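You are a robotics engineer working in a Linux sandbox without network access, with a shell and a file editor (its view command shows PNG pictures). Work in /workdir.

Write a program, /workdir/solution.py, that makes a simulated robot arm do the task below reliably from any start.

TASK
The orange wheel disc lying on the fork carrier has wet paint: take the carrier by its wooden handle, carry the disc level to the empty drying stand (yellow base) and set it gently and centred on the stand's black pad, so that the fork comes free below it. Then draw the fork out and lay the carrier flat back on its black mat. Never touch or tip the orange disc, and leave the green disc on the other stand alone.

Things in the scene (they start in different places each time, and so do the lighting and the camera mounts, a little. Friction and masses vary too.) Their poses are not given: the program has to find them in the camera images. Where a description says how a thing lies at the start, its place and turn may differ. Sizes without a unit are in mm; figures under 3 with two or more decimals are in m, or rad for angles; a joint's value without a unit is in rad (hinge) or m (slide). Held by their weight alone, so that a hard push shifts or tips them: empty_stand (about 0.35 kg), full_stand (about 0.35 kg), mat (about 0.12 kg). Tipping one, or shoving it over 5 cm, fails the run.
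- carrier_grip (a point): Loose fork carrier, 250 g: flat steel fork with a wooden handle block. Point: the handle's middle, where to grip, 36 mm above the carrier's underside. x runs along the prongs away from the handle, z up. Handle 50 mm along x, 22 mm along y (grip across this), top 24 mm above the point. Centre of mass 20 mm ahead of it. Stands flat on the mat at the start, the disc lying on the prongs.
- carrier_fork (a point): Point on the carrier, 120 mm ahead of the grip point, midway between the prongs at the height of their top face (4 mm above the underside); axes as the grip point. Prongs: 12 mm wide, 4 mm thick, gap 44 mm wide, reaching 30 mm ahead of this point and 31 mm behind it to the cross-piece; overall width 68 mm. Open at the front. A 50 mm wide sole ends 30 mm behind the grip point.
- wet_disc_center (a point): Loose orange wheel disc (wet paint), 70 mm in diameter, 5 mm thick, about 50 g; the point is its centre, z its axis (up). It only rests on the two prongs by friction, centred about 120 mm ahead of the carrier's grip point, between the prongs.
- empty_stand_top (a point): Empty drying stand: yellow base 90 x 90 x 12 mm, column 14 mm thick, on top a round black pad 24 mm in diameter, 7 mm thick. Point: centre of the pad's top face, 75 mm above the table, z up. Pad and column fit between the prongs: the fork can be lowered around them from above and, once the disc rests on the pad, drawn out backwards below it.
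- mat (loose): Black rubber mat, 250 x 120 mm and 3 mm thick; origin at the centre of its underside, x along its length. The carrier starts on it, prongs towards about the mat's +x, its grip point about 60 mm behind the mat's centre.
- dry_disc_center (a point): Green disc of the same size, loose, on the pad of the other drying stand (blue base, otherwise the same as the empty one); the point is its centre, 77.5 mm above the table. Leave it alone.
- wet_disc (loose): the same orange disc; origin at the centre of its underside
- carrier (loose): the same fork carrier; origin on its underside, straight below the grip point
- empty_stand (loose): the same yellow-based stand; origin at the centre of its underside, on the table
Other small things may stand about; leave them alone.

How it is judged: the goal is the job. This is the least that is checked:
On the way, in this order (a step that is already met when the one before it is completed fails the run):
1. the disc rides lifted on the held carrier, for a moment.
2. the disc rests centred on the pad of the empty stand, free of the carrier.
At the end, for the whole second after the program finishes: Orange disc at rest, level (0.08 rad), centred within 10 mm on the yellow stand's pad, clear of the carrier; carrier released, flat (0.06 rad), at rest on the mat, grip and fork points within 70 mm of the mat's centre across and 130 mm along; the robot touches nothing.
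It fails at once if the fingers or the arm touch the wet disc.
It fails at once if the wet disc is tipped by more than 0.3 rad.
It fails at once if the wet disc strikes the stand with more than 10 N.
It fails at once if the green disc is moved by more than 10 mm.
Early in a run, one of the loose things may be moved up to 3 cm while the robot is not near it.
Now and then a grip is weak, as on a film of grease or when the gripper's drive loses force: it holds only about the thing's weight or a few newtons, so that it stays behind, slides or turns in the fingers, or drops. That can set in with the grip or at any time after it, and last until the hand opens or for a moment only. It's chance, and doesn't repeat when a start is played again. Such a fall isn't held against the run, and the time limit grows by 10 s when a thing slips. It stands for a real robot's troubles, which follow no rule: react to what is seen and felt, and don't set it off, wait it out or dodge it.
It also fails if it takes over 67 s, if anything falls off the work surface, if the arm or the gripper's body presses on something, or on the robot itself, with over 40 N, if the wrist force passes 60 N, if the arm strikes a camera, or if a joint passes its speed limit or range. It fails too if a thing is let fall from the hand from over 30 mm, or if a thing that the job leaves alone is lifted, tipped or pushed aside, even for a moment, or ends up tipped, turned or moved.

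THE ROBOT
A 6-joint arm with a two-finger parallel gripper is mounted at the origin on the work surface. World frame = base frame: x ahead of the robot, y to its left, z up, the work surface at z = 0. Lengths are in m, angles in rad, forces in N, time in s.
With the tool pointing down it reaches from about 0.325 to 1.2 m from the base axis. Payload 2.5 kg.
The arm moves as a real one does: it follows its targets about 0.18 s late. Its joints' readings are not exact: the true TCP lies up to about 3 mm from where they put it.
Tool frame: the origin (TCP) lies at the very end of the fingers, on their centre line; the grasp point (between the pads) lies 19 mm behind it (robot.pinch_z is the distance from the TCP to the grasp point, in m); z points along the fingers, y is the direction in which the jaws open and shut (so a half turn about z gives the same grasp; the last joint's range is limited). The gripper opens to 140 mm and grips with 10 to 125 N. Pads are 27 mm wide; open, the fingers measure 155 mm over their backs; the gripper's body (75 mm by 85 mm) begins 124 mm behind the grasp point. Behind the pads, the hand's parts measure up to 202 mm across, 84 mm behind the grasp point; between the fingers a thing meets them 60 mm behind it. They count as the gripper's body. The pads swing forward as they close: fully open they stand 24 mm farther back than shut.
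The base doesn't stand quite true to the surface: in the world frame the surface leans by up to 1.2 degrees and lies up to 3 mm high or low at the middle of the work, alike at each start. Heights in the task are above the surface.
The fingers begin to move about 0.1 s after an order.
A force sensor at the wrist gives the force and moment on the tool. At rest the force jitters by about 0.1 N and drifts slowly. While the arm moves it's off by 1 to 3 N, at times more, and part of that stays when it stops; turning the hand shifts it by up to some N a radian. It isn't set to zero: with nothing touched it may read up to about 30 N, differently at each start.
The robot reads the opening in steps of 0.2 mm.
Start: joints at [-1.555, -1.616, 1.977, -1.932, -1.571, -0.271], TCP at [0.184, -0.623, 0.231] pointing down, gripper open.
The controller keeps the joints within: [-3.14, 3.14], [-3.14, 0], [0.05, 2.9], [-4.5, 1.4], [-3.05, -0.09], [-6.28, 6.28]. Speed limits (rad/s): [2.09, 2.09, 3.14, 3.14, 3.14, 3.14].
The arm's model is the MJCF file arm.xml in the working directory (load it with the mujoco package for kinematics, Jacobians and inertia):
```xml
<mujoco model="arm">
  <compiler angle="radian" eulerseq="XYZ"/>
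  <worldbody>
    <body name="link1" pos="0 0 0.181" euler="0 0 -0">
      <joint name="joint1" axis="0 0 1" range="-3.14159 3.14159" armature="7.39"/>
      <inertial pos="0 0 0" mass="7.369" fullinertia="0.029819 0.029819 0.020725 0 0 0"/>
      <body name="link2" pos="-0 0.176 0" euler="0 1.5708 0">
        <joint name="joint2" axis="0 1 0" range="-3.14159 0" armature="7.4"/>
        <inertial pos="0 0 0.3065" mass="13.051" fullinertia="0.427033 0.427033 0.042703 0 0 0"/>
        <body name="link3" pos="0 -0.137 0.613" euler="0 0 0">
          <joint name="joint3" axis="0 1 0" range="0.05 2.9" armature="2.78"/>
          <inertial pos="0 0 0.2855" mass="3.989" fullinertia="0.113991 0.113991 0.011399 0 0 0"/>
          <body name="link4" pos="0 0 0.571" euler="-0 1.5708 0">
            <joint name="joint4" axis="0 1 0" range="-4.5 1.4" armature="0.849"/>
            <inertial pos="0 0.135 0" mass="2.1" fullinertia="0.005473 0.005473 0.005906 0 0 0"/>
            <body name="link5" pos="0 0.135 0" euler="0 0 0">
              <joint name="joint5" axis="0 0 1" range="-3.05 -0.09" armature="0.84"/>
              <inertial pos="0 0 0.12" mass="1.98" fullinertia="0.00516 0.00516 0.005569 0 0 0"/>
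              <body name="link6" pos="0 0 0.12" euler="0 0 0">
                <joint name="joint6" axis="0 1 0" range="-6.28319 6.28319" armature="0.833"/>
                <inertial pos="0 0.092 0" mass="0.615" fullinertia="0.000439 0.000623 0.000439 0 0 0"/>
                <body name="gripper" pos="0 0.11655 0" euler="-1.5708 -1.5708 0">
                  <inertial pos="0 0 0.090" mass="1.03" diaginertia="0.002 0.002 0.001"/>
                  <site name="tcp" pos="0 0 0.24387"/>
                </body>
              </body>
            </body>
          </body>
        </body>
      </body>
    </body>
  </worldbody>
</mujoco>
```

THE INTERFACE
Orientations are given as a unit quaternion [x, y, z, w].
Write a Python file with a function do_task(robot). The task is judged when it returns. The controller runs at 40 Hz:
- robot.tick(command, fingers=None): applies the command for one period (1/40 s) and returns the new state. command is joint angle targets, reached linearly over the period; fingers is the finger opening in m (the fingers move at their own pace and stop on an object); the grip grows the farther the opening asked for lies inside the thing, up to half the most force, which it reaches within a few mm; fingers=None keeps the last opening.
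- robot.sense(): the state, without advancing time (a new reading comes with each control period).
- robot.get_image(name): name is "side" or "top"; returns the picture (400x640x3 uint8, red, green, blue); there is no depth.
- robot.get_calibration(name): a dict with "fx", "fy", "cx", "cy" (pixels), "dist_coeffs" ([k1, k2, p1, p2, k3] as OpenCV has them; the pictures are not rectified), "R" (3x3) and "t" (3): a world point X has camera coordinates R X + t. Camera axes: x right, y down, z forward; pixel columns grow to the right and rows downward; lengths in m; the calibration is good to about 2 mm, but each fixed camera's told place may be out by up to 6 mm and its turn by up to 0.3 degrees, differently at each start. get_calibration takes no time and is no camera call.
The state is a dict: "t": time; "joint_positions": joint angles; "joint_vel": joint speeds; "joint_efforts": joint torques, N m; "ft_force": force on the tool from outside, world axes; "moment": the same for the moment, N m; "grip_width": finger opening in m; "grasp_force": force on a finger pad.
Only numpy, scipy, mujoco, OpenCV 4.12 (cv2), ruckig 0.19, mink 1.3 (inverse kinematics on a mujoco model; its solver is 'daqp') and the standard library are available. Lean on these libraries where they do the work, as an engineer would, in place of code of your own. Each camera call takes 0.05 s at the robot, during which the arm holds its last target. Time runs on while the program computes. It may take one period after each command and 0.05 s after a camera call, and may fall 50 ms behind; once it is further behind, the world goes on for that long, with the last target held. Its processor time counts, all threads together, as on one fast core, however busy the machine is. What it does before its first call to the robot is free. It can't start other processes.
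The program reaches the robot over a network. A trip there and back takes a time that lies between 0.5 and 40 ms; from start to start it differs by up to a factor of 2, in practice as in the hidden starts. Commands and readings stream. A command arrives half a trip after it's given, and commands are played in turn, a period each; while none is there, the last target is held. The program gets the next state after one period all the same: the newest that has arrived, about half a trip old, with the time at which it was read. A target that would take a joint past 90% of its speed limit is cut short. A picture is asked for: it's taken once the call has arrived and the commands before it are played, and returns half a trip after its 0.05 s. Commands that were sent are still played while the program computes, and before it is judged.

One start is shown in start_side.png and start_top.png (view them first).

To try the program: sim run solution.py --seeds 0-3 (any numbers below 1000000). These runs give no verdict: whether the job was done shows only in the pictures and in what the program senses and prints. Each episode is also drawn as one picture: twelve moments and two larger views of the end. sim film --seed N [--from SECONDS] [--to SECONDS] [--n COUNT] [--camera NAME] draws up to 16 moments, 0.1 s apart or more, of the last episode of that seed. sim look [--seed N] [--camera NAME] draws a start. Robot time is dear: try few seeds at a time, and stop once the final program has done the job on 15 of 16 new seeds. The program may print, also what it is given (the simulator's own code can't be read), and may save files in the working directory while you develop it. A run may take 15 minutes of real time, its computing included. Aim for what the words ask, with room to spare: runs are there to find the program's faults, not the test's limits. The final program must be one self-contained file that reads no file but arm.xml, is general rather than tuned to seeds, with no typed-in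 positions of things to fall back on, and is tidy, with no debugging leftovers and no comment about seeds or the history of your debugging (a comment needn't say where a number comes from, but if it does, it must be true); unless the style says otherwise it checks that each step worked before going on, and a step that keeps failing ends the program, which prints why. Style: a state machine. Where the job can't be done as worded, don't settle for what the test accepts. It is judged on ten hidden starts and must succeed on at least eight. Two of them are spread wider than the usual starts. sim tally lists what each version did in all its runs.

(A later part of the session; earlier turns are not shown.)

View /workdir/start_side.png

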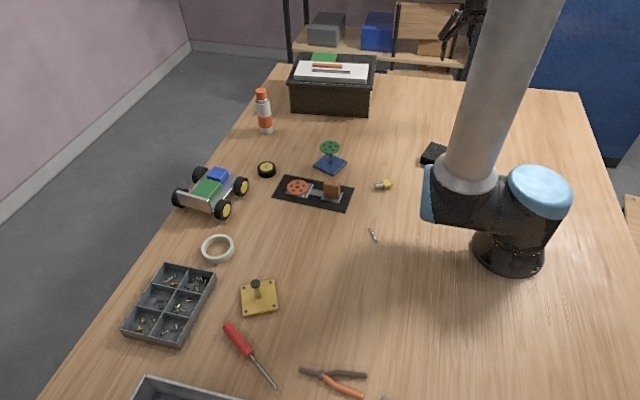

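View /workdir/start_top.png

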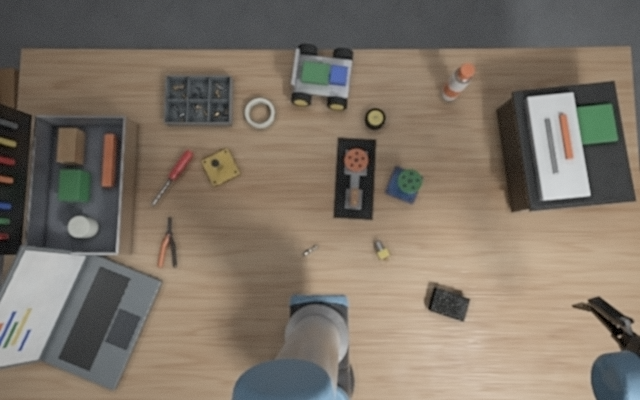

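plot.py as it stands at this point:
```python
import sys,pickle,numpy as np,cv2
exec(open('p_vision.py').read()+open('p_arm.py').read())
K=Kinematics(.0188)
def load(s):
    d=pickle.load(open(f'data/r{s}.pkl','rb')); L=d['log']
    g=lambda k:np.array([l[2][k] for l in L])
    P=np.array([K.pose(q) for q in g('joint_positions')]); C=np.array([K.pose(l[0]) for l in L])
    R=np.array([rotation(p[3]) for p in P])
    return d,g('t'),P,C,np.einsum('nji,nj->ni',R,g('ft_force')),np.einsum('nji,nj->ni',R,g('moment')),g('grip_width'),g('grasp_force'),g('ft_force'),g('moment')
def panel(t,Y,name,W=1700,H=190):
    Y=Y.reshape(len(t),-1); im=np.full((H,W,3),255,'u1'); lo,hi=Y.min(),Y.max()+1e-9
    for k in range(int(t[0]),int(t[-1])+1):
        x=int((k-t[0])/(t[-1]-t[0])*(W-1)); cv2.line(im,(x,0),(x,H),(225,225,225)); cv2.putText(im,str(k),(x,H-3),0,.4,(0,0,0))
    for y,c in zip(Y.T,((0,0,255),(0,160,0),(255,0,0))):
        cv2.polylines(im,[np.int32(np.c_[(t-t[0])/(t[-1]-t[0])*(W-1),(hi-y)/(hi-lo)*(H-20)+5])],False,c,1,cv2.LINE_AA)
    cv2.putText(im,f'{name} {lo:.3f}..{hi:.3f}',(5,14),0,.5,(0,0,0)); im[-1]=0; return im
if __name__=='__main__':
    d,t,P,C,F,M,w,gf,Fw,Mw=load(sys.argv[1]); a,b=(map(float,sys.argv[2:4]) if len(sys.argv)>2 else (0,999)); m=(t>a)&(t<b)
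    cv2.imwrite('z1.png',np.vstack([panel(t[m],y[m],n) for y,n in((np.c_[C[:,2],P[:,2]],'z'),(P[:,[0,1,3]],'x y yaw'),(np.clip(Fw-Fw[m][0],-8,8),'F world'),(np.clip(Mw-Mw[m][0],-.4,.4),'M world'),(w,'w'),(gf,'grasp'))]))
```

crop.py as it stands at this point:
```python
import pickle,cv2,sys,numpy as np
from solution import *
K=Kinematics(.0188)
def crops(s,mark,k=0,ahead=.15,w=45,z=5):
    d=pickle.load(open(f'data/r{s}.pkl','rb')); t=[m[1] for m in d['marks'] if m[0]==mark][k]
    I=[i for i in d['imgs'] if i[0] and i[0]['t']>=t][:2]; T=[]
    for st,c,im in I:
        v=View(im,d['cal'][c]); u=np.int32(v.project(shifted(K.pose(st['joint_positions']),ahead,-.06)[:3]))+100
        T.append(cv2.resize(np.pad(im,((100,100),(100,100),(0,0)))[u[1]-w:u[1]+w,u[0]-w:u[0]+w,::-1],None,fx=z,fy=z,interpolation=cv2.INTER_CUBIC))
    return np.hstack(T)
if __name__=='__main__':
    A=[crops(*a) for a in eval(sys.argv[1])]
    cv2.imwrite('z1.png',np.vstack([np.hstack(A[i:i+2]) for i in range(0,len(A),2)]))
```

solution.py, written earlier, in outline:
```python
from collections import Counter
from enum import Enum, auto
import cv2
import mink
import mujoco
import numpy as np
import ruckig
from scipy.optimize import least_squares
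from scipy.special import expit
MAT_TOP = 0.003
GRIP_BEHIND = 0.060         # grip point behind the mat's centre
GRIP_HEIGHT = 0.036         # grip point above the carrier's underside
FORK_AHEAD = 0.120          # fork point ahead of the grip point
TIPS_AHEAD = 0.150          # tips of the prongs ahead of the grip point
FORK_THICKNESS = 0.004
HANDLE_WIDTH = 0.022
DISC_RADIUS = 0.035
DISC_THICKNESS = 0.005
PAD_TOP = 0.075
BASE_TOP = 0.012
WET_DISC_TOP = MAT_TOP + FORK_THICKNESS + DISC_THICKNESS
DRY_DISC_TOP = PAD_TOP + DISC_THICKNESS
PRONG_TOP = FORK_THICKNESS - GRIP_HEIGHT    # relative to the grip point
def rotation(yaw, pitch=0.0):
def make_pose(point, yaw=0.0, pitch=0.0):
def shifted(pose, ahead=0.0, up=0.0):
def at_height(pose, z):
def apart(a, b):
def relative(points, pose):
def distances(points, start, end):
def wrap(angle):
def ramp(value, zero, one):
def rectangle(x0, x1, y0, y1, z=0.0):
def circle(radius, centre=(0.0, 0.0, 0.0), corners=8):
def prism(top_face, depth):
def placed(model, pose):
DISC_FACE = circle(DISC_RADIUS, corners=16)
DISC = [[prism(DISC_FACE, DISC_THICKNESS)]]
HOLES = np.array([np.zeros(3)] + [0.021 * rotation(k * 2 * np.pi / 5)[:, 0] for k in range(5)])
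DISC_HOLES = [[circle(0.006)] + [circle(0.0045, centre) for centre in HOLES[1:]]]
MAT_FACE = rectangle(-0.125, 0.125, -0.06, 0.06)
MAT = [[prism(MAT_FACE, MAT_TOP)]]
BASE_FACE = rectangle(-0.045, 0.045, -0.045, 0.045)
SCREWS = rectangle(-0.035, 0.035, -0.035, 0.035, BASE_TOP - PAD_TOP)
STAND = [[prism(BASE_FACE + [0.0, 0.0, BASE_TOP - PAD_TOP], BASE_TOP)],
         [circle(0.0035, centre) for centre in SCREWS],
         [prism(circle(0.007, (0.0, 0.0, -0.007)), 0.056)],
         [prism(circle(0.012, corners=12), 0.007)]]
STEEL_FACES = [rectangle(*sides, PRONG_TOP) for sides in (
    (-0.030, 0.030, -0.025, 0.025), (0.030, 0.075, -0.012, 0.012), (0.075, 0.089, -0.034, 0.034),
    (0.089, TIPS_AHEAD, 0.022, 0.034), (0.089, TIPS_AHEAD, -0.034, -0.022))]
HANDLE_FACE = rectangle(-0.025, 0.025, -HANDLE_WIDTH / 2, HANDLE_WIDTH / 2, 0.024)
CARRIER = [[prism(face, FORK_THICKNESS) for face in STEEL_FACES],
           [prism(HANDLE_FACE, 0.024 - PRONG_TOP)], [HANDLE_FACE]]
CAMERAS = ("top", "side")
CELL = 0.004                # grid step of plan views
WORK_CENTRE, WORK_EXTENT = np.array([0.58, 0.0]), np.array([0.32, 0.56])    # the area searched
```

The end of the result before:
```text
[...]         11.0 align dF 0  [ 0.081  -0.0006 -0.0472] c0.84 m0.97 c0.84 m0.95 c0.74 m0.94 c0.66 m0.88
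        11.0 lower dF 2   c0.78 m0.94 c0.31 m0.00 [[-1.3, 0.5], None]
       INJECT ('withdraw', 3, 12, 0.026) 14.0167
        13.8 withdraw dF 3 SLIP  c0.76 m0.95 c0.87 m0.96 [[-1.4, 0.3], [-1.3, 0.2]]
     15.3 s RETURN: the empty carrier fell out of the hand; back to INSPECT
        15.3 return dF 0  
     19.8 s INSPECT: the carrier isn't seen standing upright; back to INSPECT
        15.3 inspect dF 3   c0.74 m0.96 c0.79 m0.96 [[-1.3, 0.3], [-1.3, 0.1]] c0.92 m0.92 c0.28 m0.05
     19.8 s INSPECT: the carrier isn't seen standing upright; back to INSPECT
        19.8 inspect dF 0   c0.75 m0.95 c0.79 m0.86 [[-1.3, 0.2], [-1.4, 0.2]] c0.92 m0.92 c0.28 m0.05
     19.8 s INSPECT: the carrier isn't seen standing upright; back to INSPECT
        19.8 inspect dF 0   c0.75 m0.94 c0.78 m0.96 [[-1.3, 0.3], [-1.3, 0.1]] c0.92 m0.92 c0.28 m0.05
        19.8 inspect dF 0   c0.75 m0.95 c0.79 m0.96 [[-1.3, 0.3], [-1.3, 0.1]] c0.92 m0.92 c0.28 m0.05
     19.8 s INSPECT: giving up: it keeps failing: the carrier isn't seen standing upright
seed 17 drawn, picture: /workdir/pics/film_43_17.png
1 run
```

```bash
cd /workdir; python - <<'E'
import pickle,cv2,numpy as np
T=[]
for s in (15,16,17):
    d=pickle.load(open(f'data/r{s}.pkl','rb'))
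    T.append(np.hstack([cv2.resize(d['imgs'][-2][2][110:280,170:490,::-1],None,fx=3,fy=3,interpolation=cv2.INTER_CUBIC),cv2.resize(d['imgs'][-1][2][125:329,170:470,::-1],None,fx=2.5,fy=2.5,interpolation=cv2.INTER_CUBIC)]))
cv2.imwrite('z3.png',np.vstack(T))
E
python plot.py 15 17 28; cp z1.png z2.png; python plot.py 14 35 44; sim tally | tail -5
```

View /workdir/z3.png

View /workdir/z2.png

View /workdir/z1.png

```text
version 6, dev_run_24824.py: 1 runs, on seeds 17; peak wrist force 11 N, highest fall 34 mm, largest shift of a thing to be left alone 0 mm
version 7, dev_run_24823.py: 1 runs, on seeds 16; peak wrist force 10 N, highest fall 87 mm, largest shift of a thing to be left alone 51 mm
version 8, dev_run_24822.py: 1 runs, on seeds 15; peak wrist force 39 N, highest fall 10 mm, largest shift of a thing to be left alone 0 mm
version 9, dev_run_24821.py: 1 runs, on seeds 14; peak wrist force 13 N, highest fall 9 mm, largest shift of a thing to be left alone 0 mm
The program as it stands hasn't run.
```

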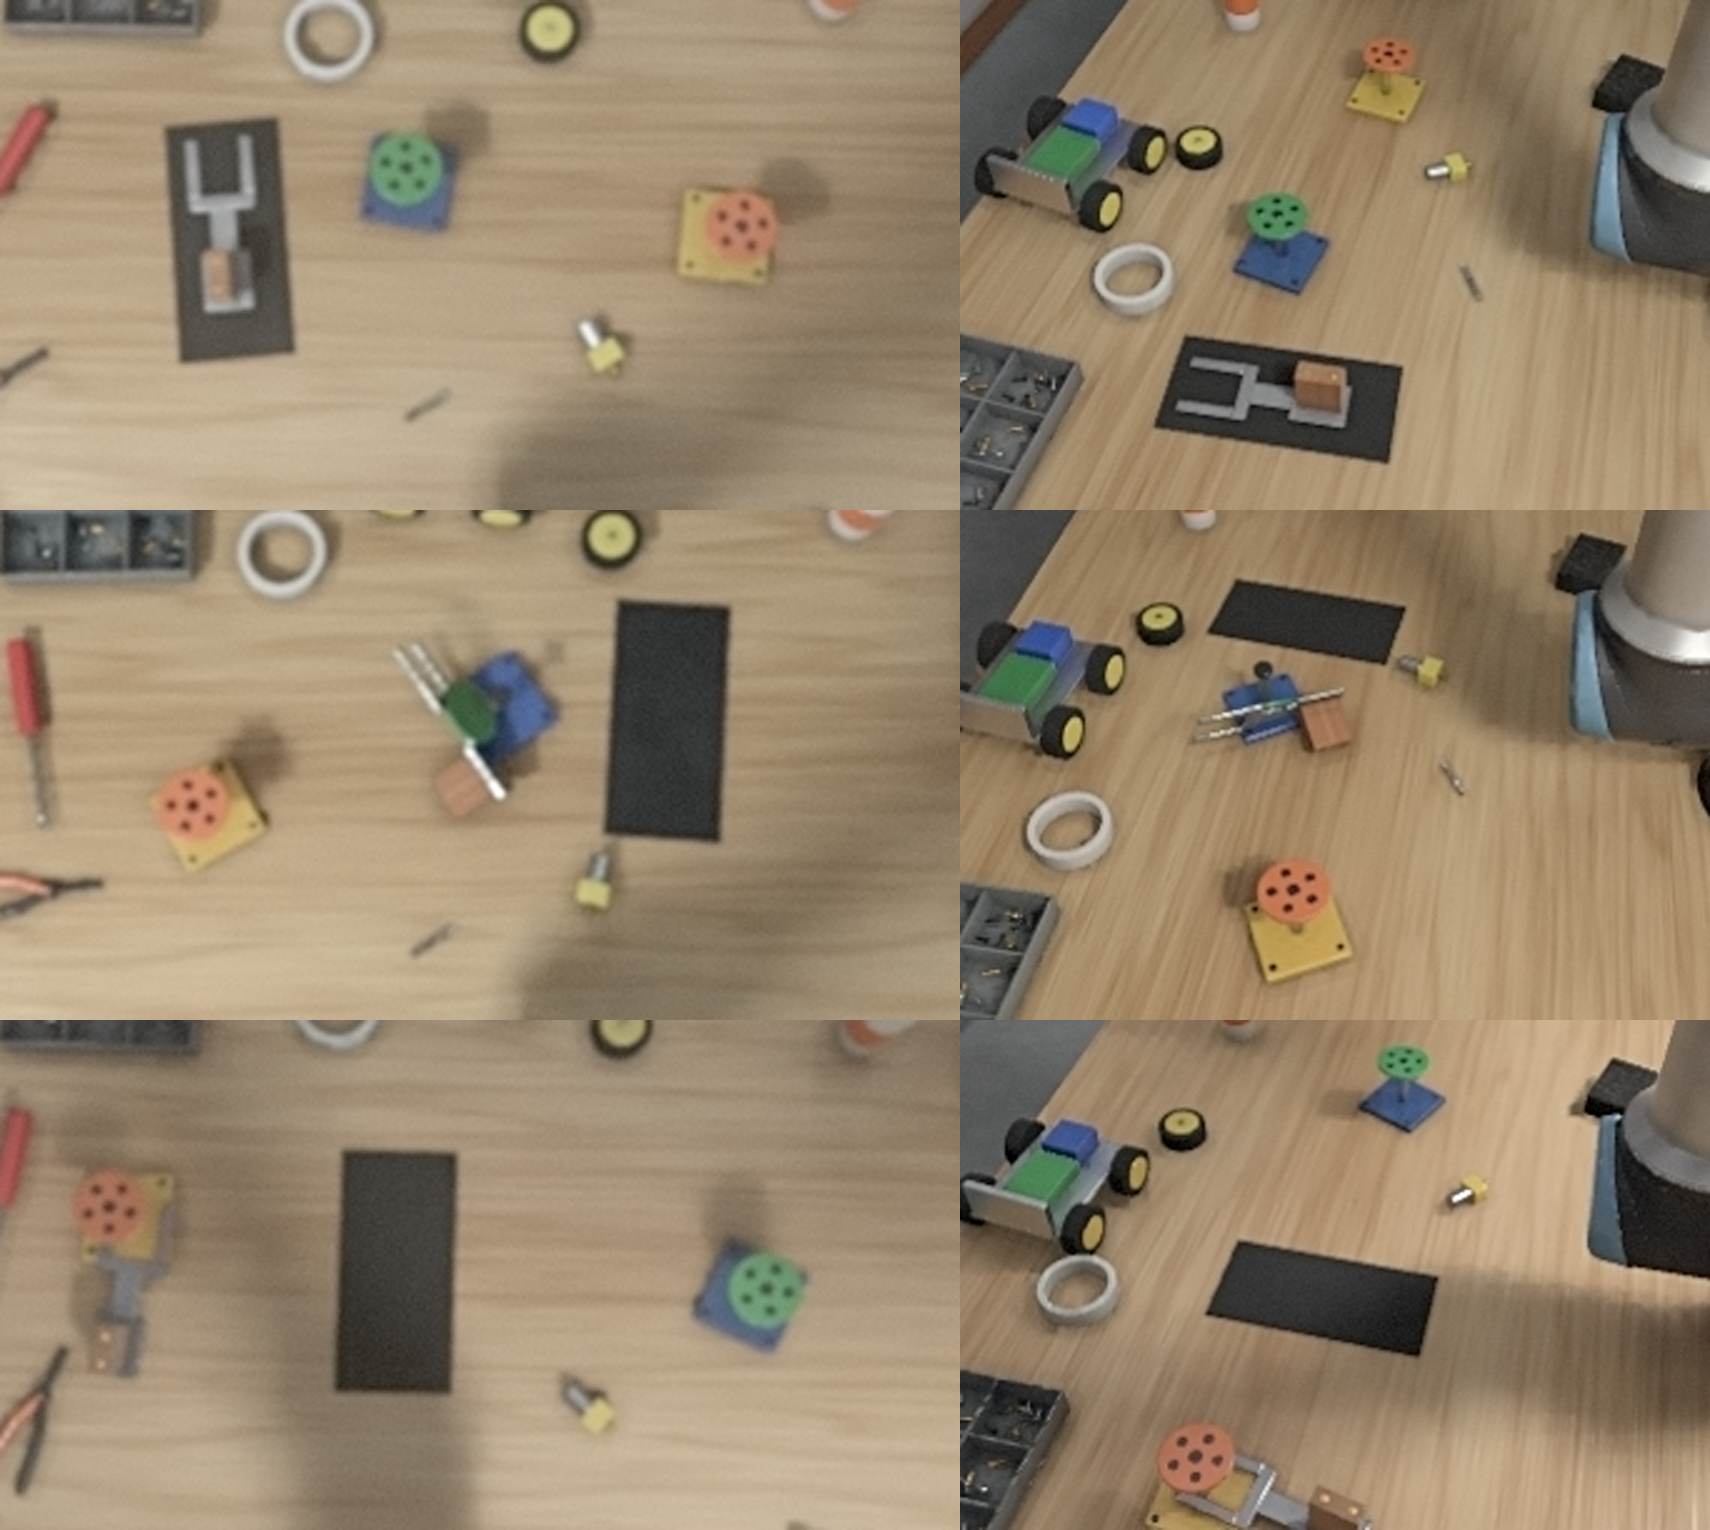

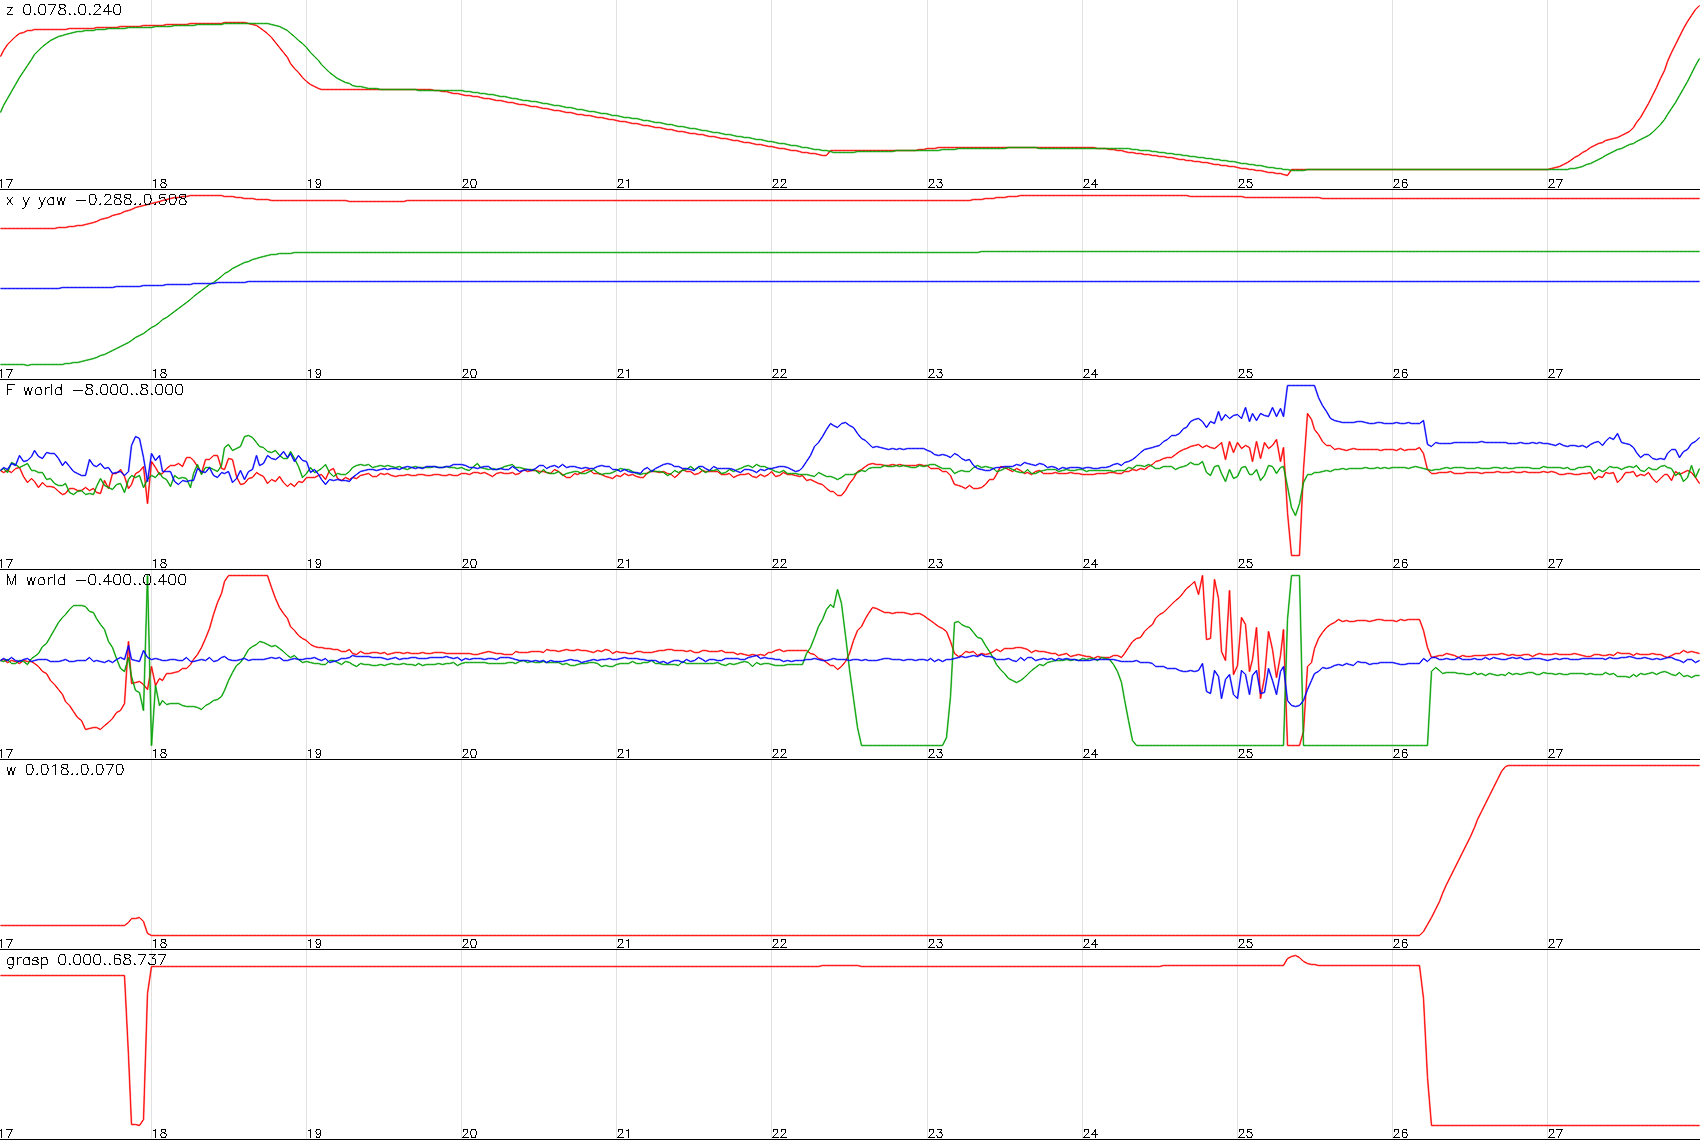

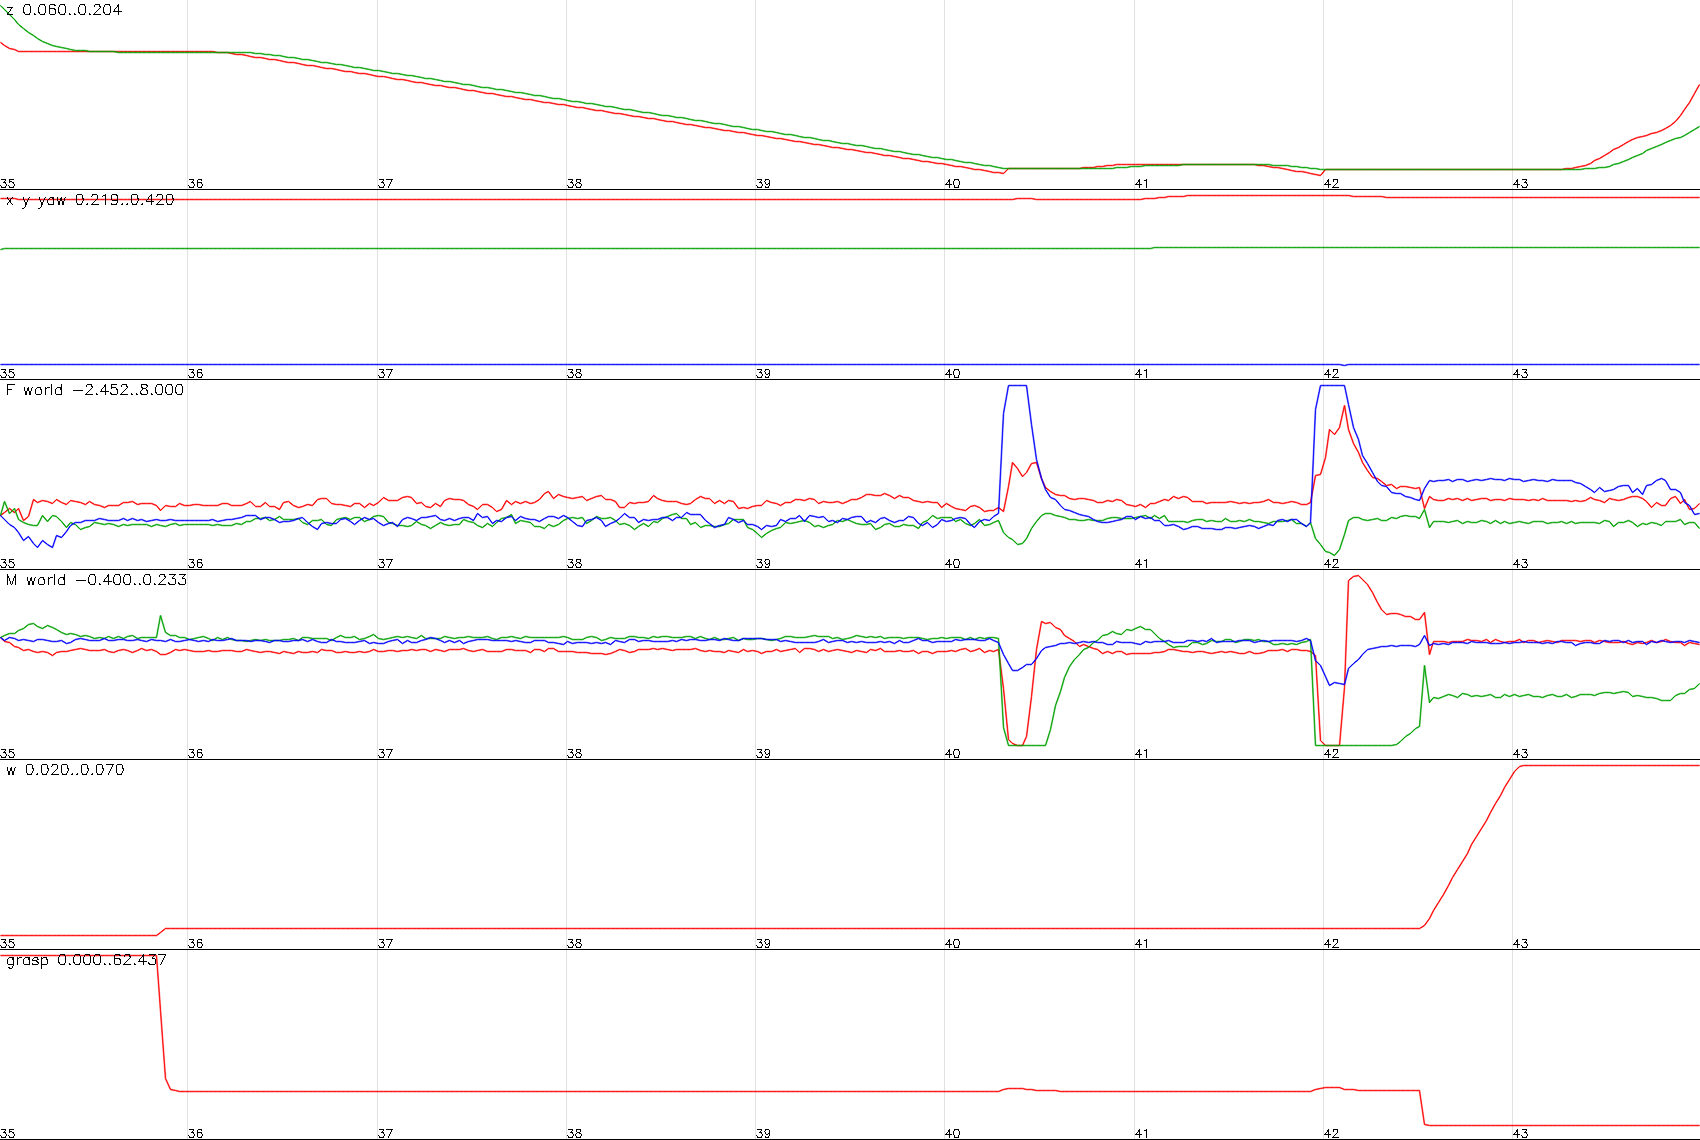

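```bash
cd /workdir; cat > dev10.py <<'E'
from solution import *
import pickle,time
np.set_printoptions(precision=3,suppress=True,linewidth=220)
PP=pickle.load(open("fit2.pkl","rb")); T=[]
for s in (10,13,14,15,17):
    d=pickle.load(open(f'data/r{s}.pkl','rb')); v=View(d['imgs'][-2][2],d['cal']['top'])
    g=PP[s][5][0] if s!=17 else make_pose([.46,.37,.039],.1)
    P=grid(shifted(g,.06)[:2],.16,.007,.001)
    rgb=v.sample(v.rgb,P); r,gg,b=np.moveaxis(np.log((rgb+8)/(v.table+8)),-1,0)
    T.append(np.vstack([rgb[::-1,::-1,::-1],np.repeat(v.score(steel,P)[::-1,::-1,None]*255,3,2),np.repeat(((r-b)*300+180)[::-1,::-1,None],3,2)]).clip(0,255))
    print(s,search([v],steel,STEEL_FACES,.007,g[3]+np.radians(np.arange(-90,91,7.5)),g,.2),g)
cv2.imwrite('z3.png',np.uint8(np.hstack(T)))
E
python dev10.py; python - <<'E'
from crop import *
d=pickle.load(open('data/r17.pkl','rb')); cv2.imwrite('z1.png',cv2.resize(d['imgs'][11][2][200:,150:500,::-1],None,fx=3,fy=3))
E
```

View /workdir/z3.png

View /workdir/z1.png

```text
10 (array([0.505, 0.187, 0.007, 0.223, 0.   ]), np.float32(0.3683103)) [0.509 0.187 0.039 0.223 0.   ]
13 (array([ 0.415, -0.204,  0.007, -0.07 ,  0.   ]), np.float32(0.55850625)) [ 0.419 -0.216  0.039  0.06   0.   ]
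14 (array([0.416, 0.361, 0.007, 0.251, 0.   ]), np.float32(0.39207795)) [0.408 0.361 0.039 0.251 0.   ]
15 (array([0.56 , 0.269, 0.007, 0.385, 0.   ]), np.float32(0.35275778)) [0.484 0.237 0.039 0.123 0.   ]
17 (array([0.26 , 0.522, 0.007, 1.278, 0.   ]), np.float32(0.27886254)) [0.46  0.37  0.039 0.1   0.   ]
```

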